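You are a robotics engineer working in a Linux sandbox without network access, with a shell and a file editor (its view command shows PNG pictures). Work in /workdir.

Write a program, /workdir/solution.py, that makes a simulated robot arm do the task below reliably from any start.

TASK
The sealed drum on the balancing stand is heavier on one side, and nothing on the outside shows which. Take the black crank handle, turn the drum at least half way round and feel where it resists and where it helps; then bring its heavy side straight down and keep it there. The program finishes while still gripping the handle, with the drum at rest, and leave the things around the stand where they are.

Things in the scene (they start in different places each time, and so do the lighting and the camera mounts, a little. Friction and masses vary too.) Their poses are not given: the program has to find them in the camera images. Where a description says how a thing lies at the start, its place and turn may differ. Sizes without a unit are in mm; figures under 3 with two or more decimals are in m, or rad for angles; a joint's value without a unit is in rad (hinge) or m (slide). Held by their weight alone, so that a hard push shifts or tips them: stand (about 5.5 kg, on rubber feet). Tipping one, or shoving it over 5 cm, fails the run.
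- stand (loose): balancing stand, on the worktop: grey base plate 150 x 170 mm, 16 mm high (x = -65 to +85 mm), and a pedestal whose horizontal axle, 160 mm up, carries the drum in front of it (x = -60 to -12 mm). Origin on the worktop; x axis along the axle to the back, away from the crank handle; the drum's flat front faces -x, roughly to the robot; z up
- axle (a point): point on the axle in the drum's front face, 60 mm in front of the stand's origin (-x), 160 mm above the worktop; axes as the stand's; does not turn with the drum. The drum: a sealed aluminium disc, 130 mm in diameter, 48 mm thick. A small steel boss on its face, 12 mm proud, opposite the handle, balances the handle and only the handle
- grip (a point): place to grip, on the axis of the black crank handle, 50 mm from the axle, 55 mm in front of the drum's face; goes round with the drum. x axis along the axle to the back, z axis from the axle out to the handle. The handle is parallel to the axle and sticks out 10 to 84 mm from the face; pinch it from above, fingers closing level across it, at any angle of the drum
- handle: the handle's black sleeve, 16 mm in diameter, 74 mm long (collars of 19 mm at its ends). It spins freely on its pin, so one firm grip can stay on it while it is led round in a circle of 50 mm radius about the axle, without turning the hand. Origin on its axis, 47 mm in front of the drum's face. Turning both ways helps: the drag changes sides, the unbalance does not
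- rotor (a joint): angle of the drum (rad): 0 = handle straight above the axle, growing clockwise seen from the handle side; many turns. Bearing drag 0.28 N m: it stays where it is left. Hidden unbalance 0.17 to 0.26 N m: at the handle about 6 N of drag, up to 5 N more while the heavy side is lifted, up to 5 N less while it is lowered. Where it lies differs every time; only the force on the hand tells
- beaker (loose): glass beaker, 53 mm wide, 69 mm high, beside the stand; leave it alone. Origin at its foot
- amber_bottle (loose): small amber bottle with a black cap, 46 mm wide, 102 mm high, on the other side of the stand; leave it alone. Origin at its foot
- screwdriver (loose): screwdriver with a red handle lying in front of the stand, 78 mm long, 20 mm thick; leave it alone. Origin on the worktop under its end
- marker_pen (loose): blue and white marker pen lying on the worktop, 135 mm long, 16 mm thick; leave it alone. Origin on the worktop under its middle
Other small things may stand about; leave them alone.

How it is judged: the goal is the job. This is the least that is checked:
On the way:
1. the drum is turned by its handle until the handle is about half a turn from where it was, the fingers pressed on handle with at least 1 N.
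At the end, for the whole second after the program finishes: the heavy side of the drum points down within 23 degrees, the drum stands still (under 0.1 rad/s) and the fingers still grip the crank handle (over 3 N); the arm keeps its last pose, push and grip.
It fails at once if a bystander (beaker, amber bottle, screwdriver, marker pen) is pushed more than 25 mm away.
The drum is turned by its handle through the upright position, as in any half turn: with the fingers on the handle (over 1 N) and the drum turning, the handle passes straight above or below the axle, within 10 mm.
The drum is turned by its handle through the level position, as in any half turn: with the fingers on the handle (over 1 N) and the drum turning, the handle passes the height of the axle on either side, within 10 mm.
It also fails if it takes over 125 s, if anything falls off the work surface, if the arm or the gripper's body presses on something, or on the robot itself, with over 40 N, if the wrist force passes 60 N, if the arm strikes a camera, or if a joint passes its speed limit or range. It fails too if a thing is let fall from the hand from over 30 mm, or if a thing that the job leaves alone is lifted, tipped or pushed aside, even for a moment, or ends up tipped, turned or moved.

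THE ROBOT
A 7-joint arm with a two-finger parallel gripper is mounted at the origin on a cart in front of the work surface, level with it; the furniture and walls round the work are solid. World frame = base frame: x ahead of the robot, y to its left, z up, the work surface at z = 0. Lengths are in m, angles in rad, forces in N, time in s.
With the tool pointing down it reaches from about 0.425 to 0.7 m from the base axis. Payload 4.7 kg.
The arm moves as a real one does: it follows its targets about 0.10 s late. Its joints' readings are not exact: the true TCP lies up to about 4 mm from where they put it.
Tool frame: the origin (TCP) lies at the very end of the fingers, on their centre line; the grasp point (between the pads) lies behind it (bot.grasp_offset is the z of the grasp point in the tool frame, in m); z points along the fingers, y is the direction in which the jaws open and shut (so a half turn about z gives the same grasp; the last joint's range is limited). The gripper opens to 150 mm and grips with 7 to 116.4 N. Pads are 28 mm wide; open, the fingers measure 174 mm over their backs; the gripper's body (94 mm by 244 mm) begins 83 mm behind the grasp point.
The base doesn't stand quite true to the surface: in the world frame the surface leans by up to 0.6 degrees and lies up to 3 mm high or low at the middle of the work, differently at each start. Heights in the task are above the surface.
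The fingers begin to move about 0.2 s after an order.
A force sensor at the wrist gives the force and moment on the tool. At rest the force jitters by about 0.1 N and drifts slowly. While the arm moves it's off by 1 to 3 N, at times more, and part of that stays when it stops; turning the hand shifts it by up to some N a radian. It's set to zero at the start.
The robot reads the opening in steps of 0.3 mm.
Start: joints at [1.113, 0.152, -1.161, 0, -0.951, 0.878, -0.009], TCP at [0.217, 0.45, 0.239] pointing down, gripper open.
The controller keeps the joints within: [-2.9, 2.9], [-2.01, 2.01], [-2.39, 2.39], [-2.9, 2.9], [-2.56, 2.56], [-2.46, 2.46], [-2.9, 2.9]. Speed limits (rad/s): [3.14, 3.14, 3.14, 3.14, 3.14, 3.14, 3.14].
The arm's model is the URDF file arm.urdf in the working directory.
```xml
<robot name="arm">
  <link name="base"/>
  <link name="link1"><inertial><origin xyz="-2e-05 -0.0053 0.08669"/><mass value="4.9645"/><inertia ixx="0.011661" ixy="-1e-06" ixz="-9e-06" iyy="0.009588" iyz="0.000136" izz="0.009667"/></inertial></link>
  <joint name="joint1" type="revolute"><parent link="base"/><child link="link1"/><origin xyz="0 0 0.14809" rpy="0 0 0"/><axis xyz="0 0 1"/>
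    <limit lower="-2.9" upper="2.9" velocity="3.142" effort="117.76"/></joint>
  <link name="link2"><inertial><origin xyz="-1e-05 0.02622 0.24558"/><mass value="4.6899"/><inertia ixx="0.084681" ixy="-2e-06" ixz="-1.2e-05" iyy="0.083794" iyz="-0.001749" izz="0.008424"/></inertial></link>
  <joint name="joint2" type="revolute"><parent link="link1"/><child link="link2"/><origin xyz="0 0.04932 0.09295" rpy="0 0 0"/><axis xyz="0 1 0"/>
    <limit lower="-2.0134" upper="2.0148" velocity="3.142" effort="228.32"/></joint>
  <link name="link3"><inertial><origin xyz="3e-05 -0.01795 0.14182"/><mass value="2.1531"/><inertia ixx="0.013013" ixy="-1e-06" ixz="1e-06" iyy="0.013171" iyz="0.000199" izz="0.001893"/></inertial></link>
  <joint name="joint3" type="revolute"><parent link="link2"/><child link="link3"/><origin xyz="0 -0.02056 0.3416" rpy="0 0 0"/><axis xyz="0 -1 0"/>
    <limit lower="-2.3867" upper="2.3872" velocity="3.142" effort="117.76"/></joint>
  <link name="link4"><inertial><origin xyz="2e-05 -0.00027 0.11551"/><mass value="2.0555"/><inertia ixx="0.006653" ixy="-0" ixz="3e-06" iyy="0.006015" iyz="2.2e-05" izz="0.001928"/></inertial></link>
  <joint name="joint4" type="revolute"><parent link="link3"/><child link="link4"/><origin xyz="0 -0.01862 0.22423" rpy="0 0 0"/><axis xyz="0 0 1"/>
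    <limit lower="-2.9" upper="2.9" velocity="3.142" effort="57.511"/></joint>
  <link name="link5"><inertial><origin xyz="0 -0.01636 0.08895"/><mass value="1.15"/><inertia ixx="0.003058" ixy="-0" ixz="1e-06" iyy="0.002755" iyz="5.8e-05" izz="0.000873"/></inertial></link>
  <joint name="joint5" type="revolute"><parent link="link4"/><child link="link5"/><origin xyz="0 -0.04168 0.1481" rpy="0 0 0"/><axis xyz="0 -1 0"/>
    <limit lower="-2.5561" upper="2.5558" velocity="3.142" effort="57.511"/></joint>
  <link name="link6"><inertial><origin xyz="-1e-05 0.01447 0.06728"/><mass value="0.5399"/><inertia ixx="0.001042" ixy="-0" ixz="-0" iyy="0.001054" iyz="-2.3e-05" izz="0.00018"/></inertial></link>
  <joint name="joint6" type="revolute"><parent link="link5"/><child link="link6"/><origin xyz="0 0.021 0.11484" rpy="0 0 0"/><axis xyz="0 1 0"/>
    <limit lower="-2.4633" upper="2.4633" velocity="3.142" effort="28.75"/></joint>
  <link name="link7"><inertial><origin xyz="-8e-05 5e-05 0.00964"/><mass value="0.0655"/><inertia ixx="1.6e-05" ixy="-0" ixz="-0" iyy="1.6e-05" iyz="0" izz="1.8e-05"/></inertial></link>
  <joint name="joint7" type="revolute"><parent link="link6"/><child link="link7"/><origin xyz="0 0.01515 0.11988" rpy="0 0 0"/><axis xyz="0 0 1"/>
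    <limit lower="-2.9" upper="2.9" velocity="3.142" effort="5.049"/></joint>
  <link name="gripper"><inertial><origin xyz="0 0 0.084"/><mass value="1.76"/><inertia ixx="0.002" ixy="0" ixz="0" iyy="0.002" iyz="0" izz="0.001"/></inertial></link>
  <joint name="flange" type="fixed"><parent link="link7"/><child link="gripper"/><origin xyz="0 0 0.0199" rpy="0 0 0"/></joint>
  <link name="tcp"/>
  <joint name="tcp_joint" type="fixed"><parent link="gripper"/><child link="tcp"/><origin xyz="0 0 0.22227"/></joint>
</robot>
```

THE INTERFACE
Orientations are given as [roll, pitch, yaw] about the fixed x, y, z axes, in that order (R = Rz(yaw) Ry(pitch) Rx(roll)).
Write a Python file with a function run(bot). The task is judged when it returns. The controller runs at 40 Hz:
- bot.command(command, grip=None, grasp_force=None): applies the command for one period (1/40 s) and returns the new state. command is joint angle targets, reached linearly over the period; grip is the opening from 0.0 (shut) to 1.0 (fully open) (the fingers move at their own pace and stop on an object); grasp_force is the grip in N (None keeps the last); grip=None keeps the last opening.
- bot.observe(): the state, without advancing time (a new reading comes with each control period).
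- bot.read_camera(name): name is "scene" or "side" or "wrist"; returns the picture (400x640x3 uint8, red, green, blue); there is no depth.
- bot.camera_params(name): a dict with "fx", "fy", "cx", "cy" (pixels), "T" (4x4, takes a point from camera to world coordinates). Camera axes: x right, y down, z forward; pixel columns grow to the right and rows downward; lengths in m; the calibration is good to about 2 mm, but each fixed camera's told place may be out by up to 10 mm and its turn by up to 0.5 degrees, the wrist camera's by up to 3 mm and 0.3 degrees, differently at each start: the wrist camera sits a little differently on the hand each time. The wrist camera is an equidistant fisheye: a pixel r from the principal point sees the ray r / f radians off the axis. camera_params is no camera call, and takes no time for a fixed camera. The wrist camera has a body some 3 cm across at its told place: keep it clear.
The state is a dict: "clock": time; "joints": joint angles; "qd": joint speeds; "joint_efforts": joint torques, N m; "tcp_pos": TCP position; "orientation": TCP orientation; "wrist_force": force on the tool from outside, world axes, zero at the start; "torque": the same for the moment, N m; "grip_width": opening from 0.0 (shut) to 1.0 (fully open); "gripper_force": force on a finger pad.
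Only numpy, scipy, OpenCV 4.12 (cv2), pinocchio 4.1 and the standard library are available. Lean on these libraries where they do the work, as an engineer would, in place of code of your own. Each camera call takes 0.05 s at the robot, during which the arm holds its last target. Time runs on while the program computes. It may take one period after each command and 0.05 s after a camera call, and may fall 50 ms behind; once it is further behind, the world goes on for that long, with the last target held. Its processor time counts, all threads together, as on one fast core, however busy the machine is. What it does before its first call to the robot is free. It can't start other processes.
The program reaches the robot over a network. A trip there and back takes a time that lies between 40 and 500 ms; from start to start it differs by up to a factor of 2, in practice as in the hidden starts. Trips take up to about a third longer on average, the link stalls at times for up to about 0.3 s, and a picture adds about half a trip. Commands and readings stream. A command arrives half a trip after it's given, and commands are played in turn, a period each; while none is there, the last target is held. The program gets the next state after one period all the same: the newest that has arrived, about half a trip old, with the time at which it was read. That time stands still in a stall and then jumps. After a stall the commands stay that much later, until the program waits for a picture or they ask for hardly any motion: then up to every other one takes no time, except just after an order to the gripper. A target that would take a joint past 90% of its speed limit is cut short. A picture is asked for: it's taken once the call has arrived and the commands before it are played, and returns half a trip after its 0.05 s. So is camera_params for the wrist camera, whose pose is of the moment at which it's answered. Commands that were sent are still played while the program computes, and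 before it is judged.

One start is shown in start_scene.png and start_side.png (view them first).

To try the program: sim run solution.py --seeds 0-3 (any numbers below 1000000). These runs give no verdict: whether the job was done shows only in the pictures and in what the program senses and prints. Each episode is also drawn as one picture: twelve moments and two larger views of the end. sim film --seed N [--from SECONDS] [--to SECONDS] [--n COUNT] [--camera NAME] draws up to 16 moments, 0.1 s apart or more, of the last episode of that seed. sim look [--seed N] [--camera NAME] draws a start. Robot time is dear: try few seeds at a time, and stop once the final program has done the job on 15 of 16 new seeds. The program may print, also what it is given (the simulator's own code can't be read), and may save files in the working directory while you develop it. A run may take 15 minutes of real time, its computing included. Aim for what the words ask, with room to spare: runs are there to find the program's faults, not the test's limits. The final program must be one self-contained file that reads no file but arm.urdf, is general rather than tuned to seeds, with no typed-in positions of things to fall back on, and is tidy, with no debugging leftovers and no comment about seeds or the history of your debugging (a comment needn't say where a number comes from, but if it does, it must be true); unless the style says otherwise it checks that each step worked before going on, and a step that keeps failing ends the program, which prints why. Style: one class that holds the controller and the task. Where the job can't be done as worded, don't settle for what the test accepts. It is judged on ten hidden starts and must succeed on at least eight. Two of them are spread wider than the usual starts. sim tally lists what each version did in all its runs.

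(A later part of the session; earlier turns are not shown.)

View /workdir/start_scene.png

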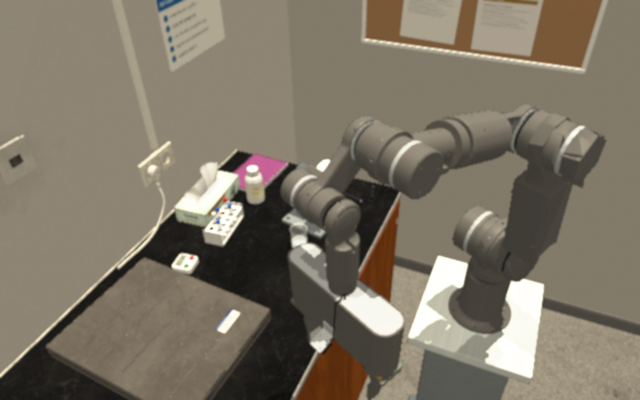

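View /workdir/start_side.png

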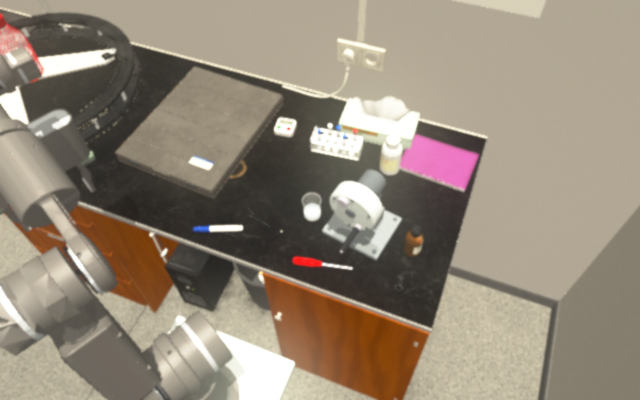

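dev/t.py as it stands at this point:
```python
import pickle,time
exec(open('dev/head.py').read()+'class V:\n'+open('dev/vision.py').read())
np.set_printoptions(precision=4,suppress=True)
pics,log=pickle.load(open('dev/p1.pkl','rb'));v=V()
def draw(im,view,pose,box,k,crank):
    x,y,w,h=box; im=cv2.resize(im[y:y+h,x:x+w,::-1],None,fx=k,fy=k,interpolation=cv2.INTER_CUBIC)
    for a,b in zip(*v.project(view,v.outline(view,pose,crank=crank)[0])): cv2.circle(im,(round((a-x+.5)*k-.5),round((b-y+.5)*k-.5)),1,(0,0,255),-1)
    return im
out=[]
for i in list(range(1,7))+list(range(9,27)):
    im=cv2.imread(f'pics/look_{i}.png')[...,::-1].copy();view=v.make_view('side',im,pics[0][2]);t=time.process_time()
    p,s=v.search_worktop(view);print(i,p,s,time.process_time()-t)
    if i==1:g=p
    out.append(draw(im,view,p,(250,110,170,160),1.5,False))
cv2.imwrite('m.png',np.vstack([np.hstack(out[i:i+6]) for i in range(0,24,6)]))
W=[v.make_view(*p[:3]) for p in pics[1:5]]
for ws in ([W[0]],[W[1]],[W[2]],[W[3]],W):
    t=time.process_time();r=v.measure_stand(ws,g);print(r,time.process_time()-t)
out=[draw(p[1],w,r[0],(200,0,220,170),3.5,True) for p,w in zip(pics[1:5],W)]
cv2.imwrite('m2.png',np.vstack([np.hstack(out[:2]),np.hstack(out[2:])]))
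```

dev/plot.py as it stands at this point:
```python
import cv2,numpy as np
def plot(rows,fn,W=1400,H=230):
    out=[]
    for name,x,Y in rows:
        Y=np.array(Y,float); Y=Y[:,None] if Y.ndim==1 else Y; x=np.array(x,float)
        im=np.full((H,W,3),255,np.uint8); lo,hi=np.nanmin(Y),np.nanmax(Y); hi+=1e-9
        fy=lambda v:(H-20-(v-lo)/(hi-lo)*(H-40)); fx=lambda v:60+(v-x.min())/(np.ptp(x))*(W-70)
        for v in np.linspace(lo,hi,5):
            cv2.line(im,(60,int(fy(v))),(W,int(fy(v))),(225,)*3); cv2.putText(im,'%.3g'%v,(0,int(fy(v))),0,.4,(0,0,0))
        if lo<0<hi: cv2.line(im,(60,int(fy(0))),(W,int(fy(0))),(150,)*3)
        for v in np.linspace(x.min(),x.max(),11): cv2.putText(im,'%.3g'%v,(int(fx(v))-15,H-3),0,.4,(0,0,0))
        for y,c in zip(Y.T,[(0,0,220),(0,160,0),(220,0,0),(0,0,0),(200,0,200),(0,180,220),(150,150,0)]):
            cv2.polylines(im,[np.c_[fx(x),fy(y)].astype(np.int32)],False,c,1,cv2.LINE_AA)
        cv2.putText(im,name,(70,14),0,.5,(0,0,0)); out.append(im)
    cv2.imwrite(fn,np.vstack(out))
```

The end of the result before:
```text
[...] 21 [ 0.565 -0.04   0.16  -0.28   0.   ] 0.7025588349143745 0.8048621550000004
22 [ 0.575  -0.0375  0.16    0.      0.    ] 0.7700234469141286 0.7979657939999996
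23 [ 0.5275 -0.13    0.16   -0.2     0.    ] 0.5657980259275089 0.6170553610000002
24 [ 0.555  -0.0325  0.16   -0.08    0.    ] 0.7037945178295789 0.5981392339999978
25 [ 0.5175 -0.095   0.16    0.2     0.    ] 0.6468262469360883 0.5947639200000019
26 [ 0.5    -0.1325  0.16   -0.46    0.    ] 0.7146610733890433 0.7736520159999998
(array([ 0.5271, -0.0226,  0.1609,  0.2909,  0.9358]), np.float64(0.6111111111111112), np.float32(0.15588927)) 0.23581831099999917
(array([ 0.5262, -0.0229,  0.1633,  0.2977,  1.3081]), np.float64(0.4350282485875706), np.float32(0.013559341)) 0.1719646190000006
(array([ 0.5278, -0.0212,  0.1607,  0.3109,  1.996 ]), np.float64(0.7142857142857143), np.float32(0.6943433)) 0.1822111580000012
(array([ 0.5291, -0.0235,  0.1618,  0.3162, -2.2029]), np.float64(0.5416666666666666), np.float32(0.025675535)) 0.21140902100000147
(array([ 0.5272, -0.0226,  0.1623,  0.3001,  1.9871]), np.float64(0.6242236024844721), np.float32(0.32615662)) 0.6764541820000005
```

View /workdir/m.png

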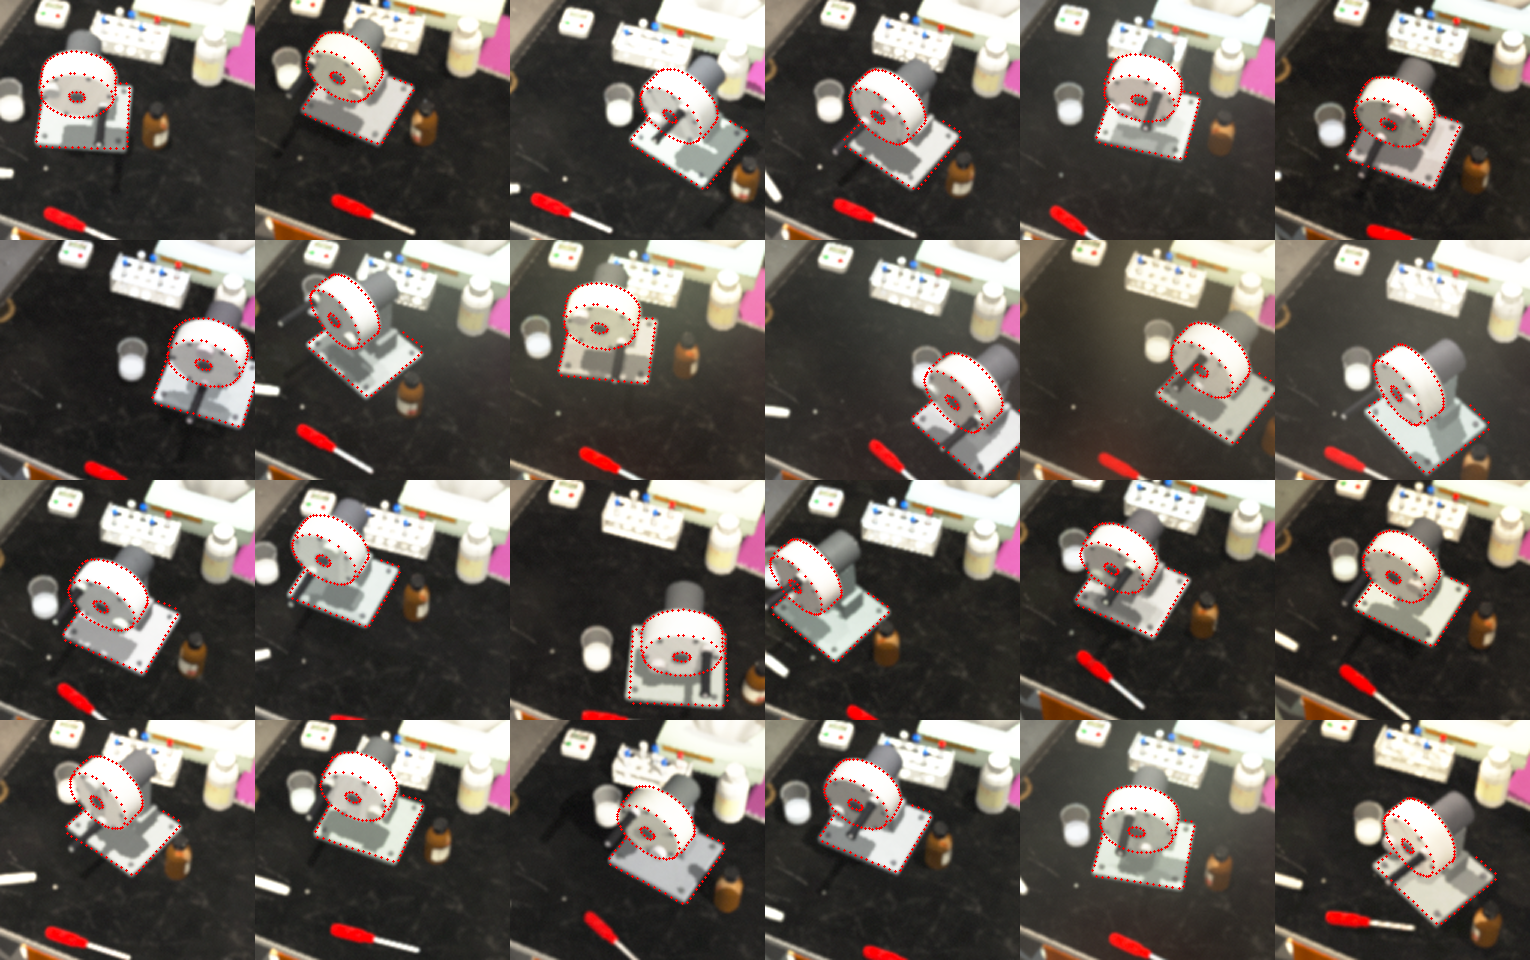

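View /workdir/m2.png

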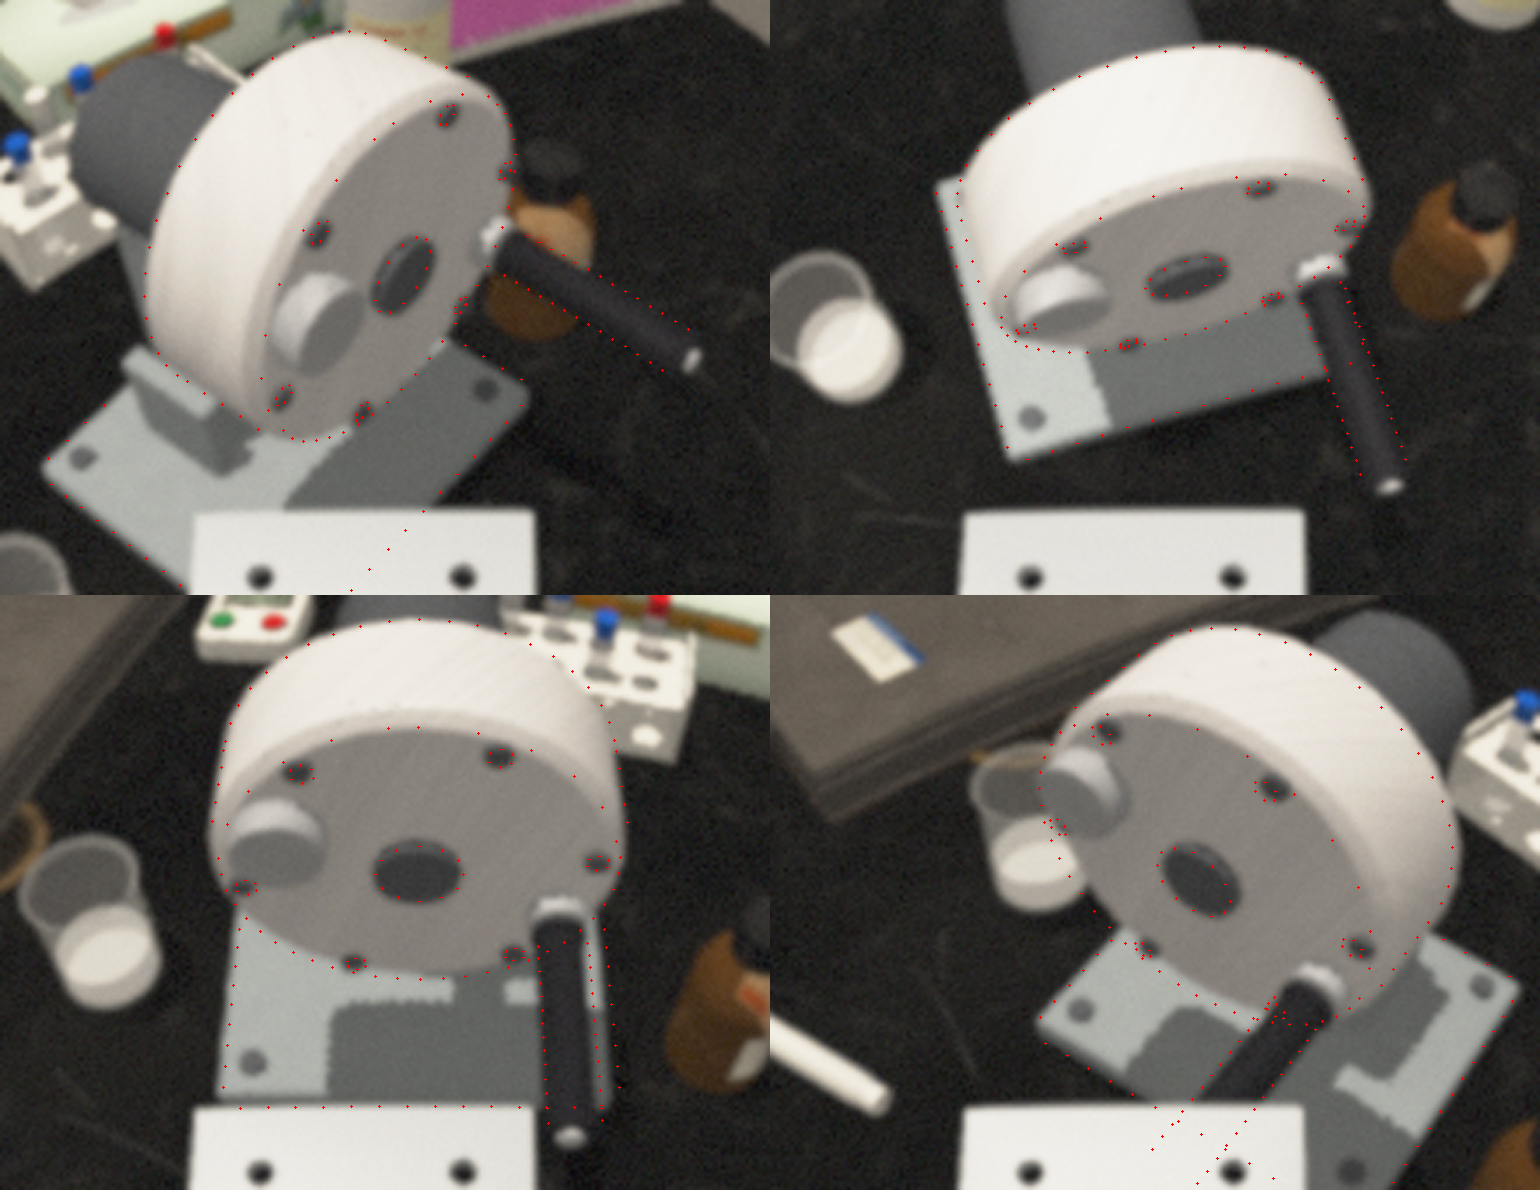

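```bash
cd /workdir; cat >> dev/head.py <<'E'
# The hand.
CAMERA_ON_HAND = np.array([-0.066, -0.006, -0.203])
LEAN = 0.40                 # away from the drum, so that the camera bracket clears drum and boss
HOVER_HEIGHT = 0.28
APPROACH_OPENING = 0.050 / 0.150
LIGHT_GRIP, FIRM_GRIP = 7.0, 35.0
POSTURE = np.array([0, 0, -1.2, 0, -0.9, 0.9, 0])
POSTURE_WEIGHT = np.array([0, 0, 1.0, 0.3, 0.5, 0.5, 0])


class Failure(Exception):
    """A step did not work."""


E
cat > dev/motion.py <<'E'
class DrumBalancer:
    """Arm controller and task."""

    def __init__(self, bot):
        self.bot = bot
        self.model = pin.buildModelFromUrdf("arm.urdf")
        self.data = self.model.createData()
        self.tcp = self.model.getFrameId("tcp")
        self.state = bot.observe()
        self.target = np.array(self.state["joints"])
        self.force_zero = np.zeros(3)

    # ------------------------------------------------------------------ moving

    @staticmethod
    def hand_axes(yaw, lean):
        """Fingers down and leaning towards the heading yaw, jaws level, camera in front."""
        return Rotation.from_euler("ZY", [yaw, np.pi - lean]).as_matrix()

    def forward(self, joints):
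        pin.framesForwardKinematics(self.model, self.data, joints)
        frame = self.data.oMf[self.tcp]
        return frame.translation.copy(), frame.rotation.copy()

    def solve(self, position, axes, joints, steps=2, pull=0.0):
        """Inverse kinematics; pull draws the spare joint freedom towards a relaxed posture."""
        joints = joints.copy()
        for i in range(steps):
            at, turn = self.forward(joints)
            error = np.r_[position - at, pin.log3(axes @ turn.T)]
            jacobian = pin.computeFrameJacobian(self.model, self.data, joints, self.tcp, pin.LOCAL_WORLD_ALIGNED)
            inverse = jacobian.T @ np.linalg.inv(jacobian @ jacobian.T + 1e-6 * np.eye(6))
            wish = pull * POSTURE_WEIGHT * (POSTURE - joints) * (i < steps - 4)
            change = wish + inverse @ (error - jacobian @ wish)
            joints += change * min(1.0, 0.3 / (abs(change).max() + 1e-12))
        return joints

    def plan(self, position, axes):
        """Joint angles for a pose, or None if the arm would be cramped or out of reach."""
        seed = POSTURE.copy()
        seed[0] = np.arctan2(position[1], position[0])
        joints = self.solve(position, axes, seed, steps=60, pull=0.4)
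        reached = np.linalg.norm(self.forward(joints)[0] - position) < 1e-4
        roomy = (abs(joints) < self.model.upperPositionLimit - 0.2).all() and joints[1] > -0.95
        return joints if reached and roomy else None

    def send(self, joints, **gripper):
        if (abs(joints) > self.model.upperPositionLimit - 0.03).any():
            raise Failure("a joint is at the end of its range")
        self.target = joints
        self.state = self.bot.command(joints, **gripper)

    def hold(self, seconds, **gripper):
        """Stay put; returns the states read meanwhile."""
        states = []
        for _ in range(round(seconds / DT)):
            self.send(self.target, **gripper)
            states.append(self.state)
        return states

    def settle(self):
        """Wait until the readings show the arm at its target."""
        for _ in range(round(3 / DT)):
            self.send(self.target)
            if abs(self.state["joints"] - self.target).max() < 0.002 and abs(self.state["qd"]).max() < 0.02:
                return
        raise Failure("the arm does not reach its target")

    @staticmethod
    def ease(seconds):
        t = np.linspace(0, 1, round(seconds / DT) + 1)[1:]
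        return t * t * (3 - 2 * t)

    def move_joints(self, goal):
        start = self.target
        for s in self.ease(max(0.8, 1.5 * abs(goal - start).max())):
            self.send(start + s * (goal - start))

    def move_straight(self, goal, speed, force_limit=np.inf):
        """Straight line without turning the hand; False if the hand met something on the way."""
        start, axes = self.forward(self.target)
        for s in self.ease(max(0.8, 1.5 * np.linalg.norm(goal - start) / speed)):
            self.send(self.solve(start + s * (goal - start), axes, self.target))
            if np.linalg.norm(self.force()) > force_limit:
                return False
        return True

    def force(self):
        return self.state["wrist_force"] - self.force_zero

    def zero_force(self):
        self.settle()
        self.force_zero = np.mean([state["wrist_force"] for state in self.hold(0.7)], axis=0)

E
cat > dev/look.py <<'E'
    def viewpoint(self, pose, bearing, distance):
        """Joints that put the drum in the wrist camera's free window, seen as low as the arm can."""
        heading = pose[3] + bearing
        for dip in np.arange(0.85, 1.35, 0.05):
            sight = np.r_[np.cos(dip) * np.cos(heading), np.cos(dip) * np.sin(heading), -np.sin(dip)]
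            axes = self.hand_axes(heading, np.pi / 2 - dip - 0.19)
            joints = self.plan(pose[:3] - distance * sight - axes @ CAMERA_ON_HAND, axes)
            if joints is not None:
                return joints
        raise Failure("no viewpoint on the drum is within reach")

E
cat > dev/t.py <<'E'
exec(''.join(open(f'dev/{n}.py').read() for n in 'head motion vision look'.split()))
np.set_printoptions(precision=2,suppress=True,linewidth=200)
class Bt:
    def observe(s): return {'joints':np.array([1.113, 0.152, -1.161, 0, -0.951, 0.878, -0.009])}
b=DrumBalancer(Bt())
for P in [(.52,-.02,.3),(.43,-.225,.34),(.44,-.135,-.52),(.42,-.1,-.2),(.475,.045,-.34),(.45,.05,.5),(.465,-.24,-.4),(.6,-.28,.5),(.6,.05,-.6)]:
    pose=np.array([P[0],P[1],.16,P[2],0]);print(P)
    for be in (-.55,0,.55):
        q=b.viewpoint(pose,be,.35);p,R=b.forward(q);print('  v',q,((p-pose[:3])@b.stand_axes(pose)),np.arccos(-R[2,2]).round(2))
    ax=b.hand_axes(P[2],LEAN);S=b.stand_axes(pose);c=pose[:3]-.057*S[:,0]+.0135*ax[:,2]
    q=b.plan(np.r_[c[:2],.28],ax);print('  h',q);Q=[]
    if q is None: continue
    for z in np.linspace(.28,c[2]+.05,20): q=b.solve(np.r_[c[:2],z],ax,q)
    for a in np.linspace(0,6.3,100): q=b.solve(c+.05*S@b.spoke(a),ax,q);Q.append(q)
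    print('  c',np.min(Q,0),np.max(Q,0))
E
python dev/t.py
```

```text
(0.52, -0.02, 0.3)
  v [ 0.63 -0.85 -2.07 -0.4  -1.06  0.5   0.81] [-0.15  0.1   0.05] 0.53
  v [-0.9  -0.75 -2.03  0.49 -1.09  0.56 -1.1 ] [-0.19  0.01  0.05] 0.53
  v [-0.96 -0.12 -1.61  0.52 -1.04  0.72 -1.74] [-0.16 -0.09  0.05] 0.53
  h [-0.3  -0.31 -1.57  0.22 -0.93  0.61 -0.57]
  c [-0.42 -0.38 -1.99  0.18 -0.9   0.3  -0.77] [-0.15 -0.22 -1.76  0.27 -0.81  0.47 -0.48]
(0.43, -0.225, 0.34)
  v [-1.48 -0.93 -2.09  0.52 -1.16  0.62 -1.11] [-0.15  0.1   0.05] 0.53
  v [-1.5  -0.25 -1.72  0.52 -1.09  0.71 -1.75] [-0.19  0.01  0.05] 0.53
  v [-1.29  0.29 -1.18  0.46 -0.96  1.   -2.07] [-0.16 -0.09  0.05] 0.53
  h [-0.97 -0.19 -1.47  0.39 -0.98  0.75 -1.22]
  c [-0.99 -0.32 -1.92  0.38 -0.97  0.46 -1.39] [-0.93 -0.05 -1.62  0.4  -0.85  0.62 -1.27]
(0.44, -0.135, -0.52)
  v [ 0.76 -0.31 -1.77 -0.53 -1.1   0.69  1.74] [-0.15  0.1   0.05] 0.53
  v [ 0.57 -0.94 -2.05 -0.43 -1.15  0.62  0.95] [-0.18  0.01  0.06] 0.48
  v [-1.51 -0.92 -2.08  0.57 -1.22  0.69 -1.33] [-0.16 -0.09  0.05] 0.53
  h [-0.11 -0.5  -1.7  -0.16 -0.99  0.59  0.38]
  c [-0.31 -0.58 -2.14 -0.23 -0.95  0.29  0.22] [ 0.06 -0.46 -1.91 -0.08 -0.86  0.46  0.62]
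(0.42, -0.1, -0.2)
  v [ 1.02 -0.66 -1.99 -0.55 -1.19  0.69  1.61] [-0.15  0.1   0.05] 0.53
  v [-0.32 -0.89 -1.9   0.04 -1.15  0.66 -0.11] [-0.17  0.01  0.09] 0.33
  v [-1.52 -0.62 -1.95  0.54 -1.21  0.73 -1.7 ] [-0.16 -0.09  0.05] 0.53
  h [-0.3  -0.61 -1.75  0.04 -1.02  0.59 -0.09]
  c [-0.53 -0.65 -2.2  -0.06 -0.98  0.29 -0.34] [-0.05 -0.63 -1.96  0.13 -0.9   0.45  0.16]
(0.475, 0.045, -0.34)
  v [ 1.04 -0.06 -1.56 -0.51 -1.05  0.76  1.85] [-0.15  0.1   0.05] 0.53
  v [ 1.15 -0.69 -2.01 -0.54 -1.13  0.62  1.37] [-0.19  0.01  0.05] 0.53
  v [-0.28 -0.92 -1.99  0.2  -1.11  0.57 -0.43] [-0.16 -0.09  0.07] 0.43
  h [ 0.42 -0.39 -1.63 -0.27 -0.98  0.62  0.71]
  c [ 0.28 -0.5  -2.07 -0.32 -0.95  0.33  0.64] [ 0.53 -0.29 -1.82 -0.24 -0.84  0.5   0.92]
(0.45, 0.05, 0.5)
  v [ 0.73 -0.94 -2.   -0.3  -1.14  0.62  0.67] [-0.15  0.1   0.07] 0.43
  v [-1.15 -0.85 -2.05  0.57 -1.22  0.7  -1.45] [-0.19  0.01  0.05] 0.53
  v [-0.94 -0.18 -1.65  0.5  -1.1   0.76 -1.89] [-0.16 -0.09  0.05] 0.53
  h [-0.26 -0.47 -1.67  0.27 -1.01  0.63 -0.7 ]
  c [-0.38 -0.59 -2.12  0.23 -0.99  0.33 -0.92] [-0.1  -0.39 -1.87  0.31 -0.88  0.5  -0.61]
(0.465, -0.24, -0.4)
  v [ 0.41 -0.55 -1.94 -0.52 -1.06  0.56  1.3 ] [-0.15  0.1   0.05] 0.53
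  v [-0.76 -0.95 -2.1   0.18 -1.04  0.45 -0.33] [-0.19  0.01  0.05] 0.53
  v [-1.42 -0.41 -1.84  0.54 -1.07  0.63 -1.5 ] [-0.16 -0.09  0.05] 0.53
  h [-0.55 -0.35 -1.6   0.06 -0.92  0.57 -0.14]
  c [-0.71 -0.37 -2.01 -0.01 -0.88  0.26 -0.34] [-0.38 -0.32 -1.8   0.13 -0.8   0.43  0.02]
(0.6, -0.28, 0.5)
  v [-0.95 -0.32 -1.79  0.42 -0.9   0.44 -0.93] [-0.15  0.1   0.05] 0.53
  v [-1.12  0.22 -1.28  0.53 -0.87  0.78 -1.58] [-0.19  0.01  0.05] 0.53
  v [-1.01  0.83 -0.51  0.52 -0.52  1.49 -1.89] [-0.16 -0.09  0.05] 0.53
  h [-0.77  0.32 -0.98  0.38 -0.74  0.96 -1.2 ]
  c [-0.79  0.2  -1.44  0.38 -0.74  0.64 -1.35] [-0.74  0.46 -1.08  0.39 -0.65  0.84 -1.26]
(0.6, 0.05, -0.6)
  v [ 0.77  0.43 -1.04 -0.52 -0.83  1.01  1.82] [-0.15  0.1   0.05] 0.53
  v [ 0.83 -0.14 -1.65 -0.52 -0.95  0.59  1.42] [-0.19  0.01  0.05] 0.53
  v [ 0.37 -0.64 -1.99 -0.22 -0.94  0.37  0.43] [-0.16 -0.09  0.05] 0.53
  h [ 0.4   0.04 -1.29 -0.33 -0.84  0.74  0.95]
  c [ 0.33 -0.06 -1.71 -0.36 -0.82  0.44  0.98] [ 0.45  0.17 -1.43 -0.33 -0.73  0.62  1.12]
```

```bash
cd /workdir; sed -i 's/ and joints\[1\] > -0.95/ and joints[1] > -0.7/' dev/motion.py; sed -i 's/np.arange(0.85, 1.35, 0.05)/np.arange(0.85, 1.4, 0.05)/' dev/look.py
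cat > dev/t.py <<'E'
exec(''.join(open(f'dev/{n}.py').read() for n in 'head motion vision look'.split()))
np.set_printoptions(precision=3,suppress=True,linewidth=200)
class Bt:
    def observe(s): return {'joints':np.array([1.113, 0.152, -1.161, 0, -0.951, 0.878, -0.009])}
b=DrumBalancer(Bt());rng=np.random.default_rng(0)
H=np.array([[x,y,0] for x in(-.014,.014) for y in(-.04,0,.04)]+[[x,y,-.094] for x in(-.031,.031) for y in(-.122,-.06,0,.06,.122)]+[[-.063,0,-.094]])
def clear(q0,q1,pose):
    m=1;zm=1
    for s in np.linspace(0,1,25):
        p,R=b.forward(q0+s*(q1-q0));W=p+H@R.T;L=(W-pose[:3])@b.stand_axes(pose)
        d=np.hypot(np.maximum(0,np.maximum(-.087-L[:,0],L[:,0]-.12)),np.maximum(0,np.hypot(L[:,1],L[:,2])-.065));m=min(m,d.min());zm=min(zm,W[:,2].min())
    return m,zm
res=[]
for i in range(150):
    pose=np.array([rng.uniform(.42,.62),rng.uniform(-.3,.1),.16,rng.uniform(-.6,.6),0])
    p,R=b.forward(b.target);Q=[b.solve(p+[0,0,.08],R,b.target,20)]
    try: Q+=[b.viewpoint(pose,be,.35) for be in (-.55,0,.55)]
    except Failure: print('noview',pose);continue
    ax=b.hand_axes(pose[3],LEAN);S=b.stand_axes(pose);c=pose[:3]-.057*S[:,0]+.0135*ax[:,2]+.05*S@b.spoke(np.array(rng.uniform(0,6.3)))
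    q=b.plan(np.r_[c[:2],.28],ax)
    if q is None: print('nohover',pose);continue
    Q.append(q);r=[clear(Q[k],Q[k+1],pose) for k in range(4)];res.append(np.r_[np.array(r).T.ravel(),[np.arccos(-b.forward(q)[1][2,2]) for q in Q[1:4]],sum(abs(np.diff(Q,axis=0)).max(1))])
res=np.array(res);print(res.min(0),np.median(res,0),res.max(0),sep='\n')
E
python dev/t.py
```

```text
[0.045 0.059 0.057 0.013 0.207 0.173 0.176 0.201 0.181 0.181 0.181 3.965]
[0.075 0.07  0.072 0.03  0.207 0.205 0.207 0.207 0.531 0.531 0.531 4.742]
[0.079 0.075 0.075 0.048 0.272 0.26  0.26  0.267 0.531 0.531 0.531 6.579]
```

```bash
cd /workdir; cat > dev/p2.py <<'E'
exec(''.join(open(f'dev/{n}.py').read() for n in 'head motion vision look'.split()))
import pickle
class P(DrumBalancer):
    log=[];pics=[];tag=''
    def send(s,q,**k):
        super().send(q,**k); s.log.append(dict(s.state,cmd=s.forward(q)[0],tag=s.tag,F=s.force()))
    def make_view(s,*a): s.pics.append(a); return DrumBalancer.make_view(*a)
def run(bot):
    np.set_printoptions(precision=4,suppress=True)
    b=P(bot)
    g,s=b.search_worktop(b.take_picture('side'));print(g,s)
    b.send(b.target,grip=APPROACH_OPENING)
    b.move_straight(b.forward(b.target)[0]+.08*EZ,.2)
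    V=[]
    for be in (-.55,0,.55):
        b.move_joints(b.viewpoint(g,be,.35));b.settle();V.append(b.take_picture('wrist'))
    pose,share,lead=b.measure_stand(V,g);print(pose,share,lead,b.state['clock'])
    S=b.stand_axes(pose);ax=b.hand_axes(pose[3],LEAN)
    c=pose[:3]-GRIP_DEPTH*S[:,0]+.0135*ax[:,2];th=pose[4];p=c+.05*S@b.spoke(th)
    b.move_straight(np.r_[b.forward(b.target)[0][:2],.28],.2)
    b.move_joints(b.plan(np.r_[p[:2],.28],ax));b.zero_force()
    assert b.move_straight(p,.06,8)
    b.zero_force();print(b.state['clock'])
    off=np.zeros(3)
    def go(F=None,**k): b.send(b.solve(c+off+.05*S@b.spoke(th),ax,b.target),**k)
    b.tag='close';go(grip=0,grasp_force=7)
    for i in range(160):
        off+=np.clip(b.force(),-10,10)*3e-5*DT;go()
    b.tag='firm';go(grasp_force=35)
    for i in range(100):
        off+=np.clip(b.force(),-10,10)*3e-5*DT;go()
    print(off,b.force(),b.state)
    b.tag='probe'
    for d in (S[:,0],S@b.spoke(th)):
        for sg in (1,-1,-1,1):
            for i in range(20): off+=sg*d*.0005/20;go()
            b.hold(.6)
    b.tag='turn'
    while b.state['clock']<80:
        u=S@b.spoke(th);F=b.force();fr=F@u;fa=F@S[:,0]
        off+=(fr*u+fa*S[:,0])*4e-5*DT
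        th+=.2*DT*np.clip((12-np.hypot(fr,fa))/8,0,1);go()
        if np.linalg.norm(F)>22: print('stop');break
    b.hold(1)
    pickle.dump((b.pics,b.log,pose,c),open('dev/p2.pkl','wb'))
E
sim run dev/p2.py --seeds 1
cat > dev/t.py <<'E'
import pickle,numpy as np,pinocchio as pin
from plot import plot
pics,log,pose,c=pickle.load(open('dev/p2.pkl','rb'));log=[l for l in log if l['tag']]
G=lambda k:np.array([l[k] for l in log]);t=G('clock');S=pin.utils.rotate('z',pose[3])
def pol(P): L=(P-c)@S;return L[:,0],np.hypot(L[:,1],L[:,2]),np.unwrap(np.arctan2(-L[:,1],L[:,2]))
a,r,th=pol(G('tcp_pos'));ac,rc,thc=pol(G('cmd'));F=G('F')@S
fr=-F[:,1]*np.sin(th)+F[:,2]*np.cos(th);ft=-F[:,1]*np.cos(th)-F[:,2]*np.sin(th)
plot([('Fa Fr Ft',t,np.c_[F[:,0],fr,ft]),('r meas,cmd',t,np.c_[r,rc]*1e3),('a meas,cmd',t,np.c_[a,ac]*1e3),('th',t,np.c_[th,thc]),('grip',t,np.c_[G('gripper_force'),np.minimum(G('grip_width')*150,30)]),('M',t,(G('torque')-G('torque')[0])@S)],'m2.png')
E
python dev/t.py
```

View /workdir/m2.png

```text
seed 1: ran (82.64 s, 1.0 s of it while the program computed)
  peaks (forces smoothed over 0.04 s; joint_speed as a share of its limit): {'wrist_N': 16.12, 'joint_speed': 0.33}
  printed:
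    [ 0.555  -0.0325  0.16   -0.08    0.    ] 0.7588703672821377
    [ 0.5543 -0.0198  0.157  -0.0986 -1.1688] 0.5995893223819302 0.39084053 11.725
    21.475
    [-0.0005  0.0001  0.0004] [-2.8937  0.4801  2.4683] {'clock': 28.0417, 'joints': array([ 0.1279, -0.2438, -1.7966, -0.0963, -0.8186,  0.3815,  0.2452]), 'qd': array([ 0.0005,  0.0004,  0.    , -0.0007,  0.0002,  0.0004, -0.0005]), 'joint_efforts': array([  2.2857, -12.1408,  16.3982,  -2.8142,   5.734 ,  -2.6705,
             0.2308]), 'tcp_pos': array([0.5074, 0.0291, 0.1642]), 'orientation': array([-3.1398,  0.3999,  3.0418]), 'wrist_force': array([-3.3704,  0.9188,  5.5103]), 'torque': array([ 0.1196,  1.1201, -0.0284]), 'gripper_force': 34.99936044216156, 'grip_width': 0.10160042678047479}
seed 1 drawn, picture: /workdir/pics/film_3_1.png
1 run
```

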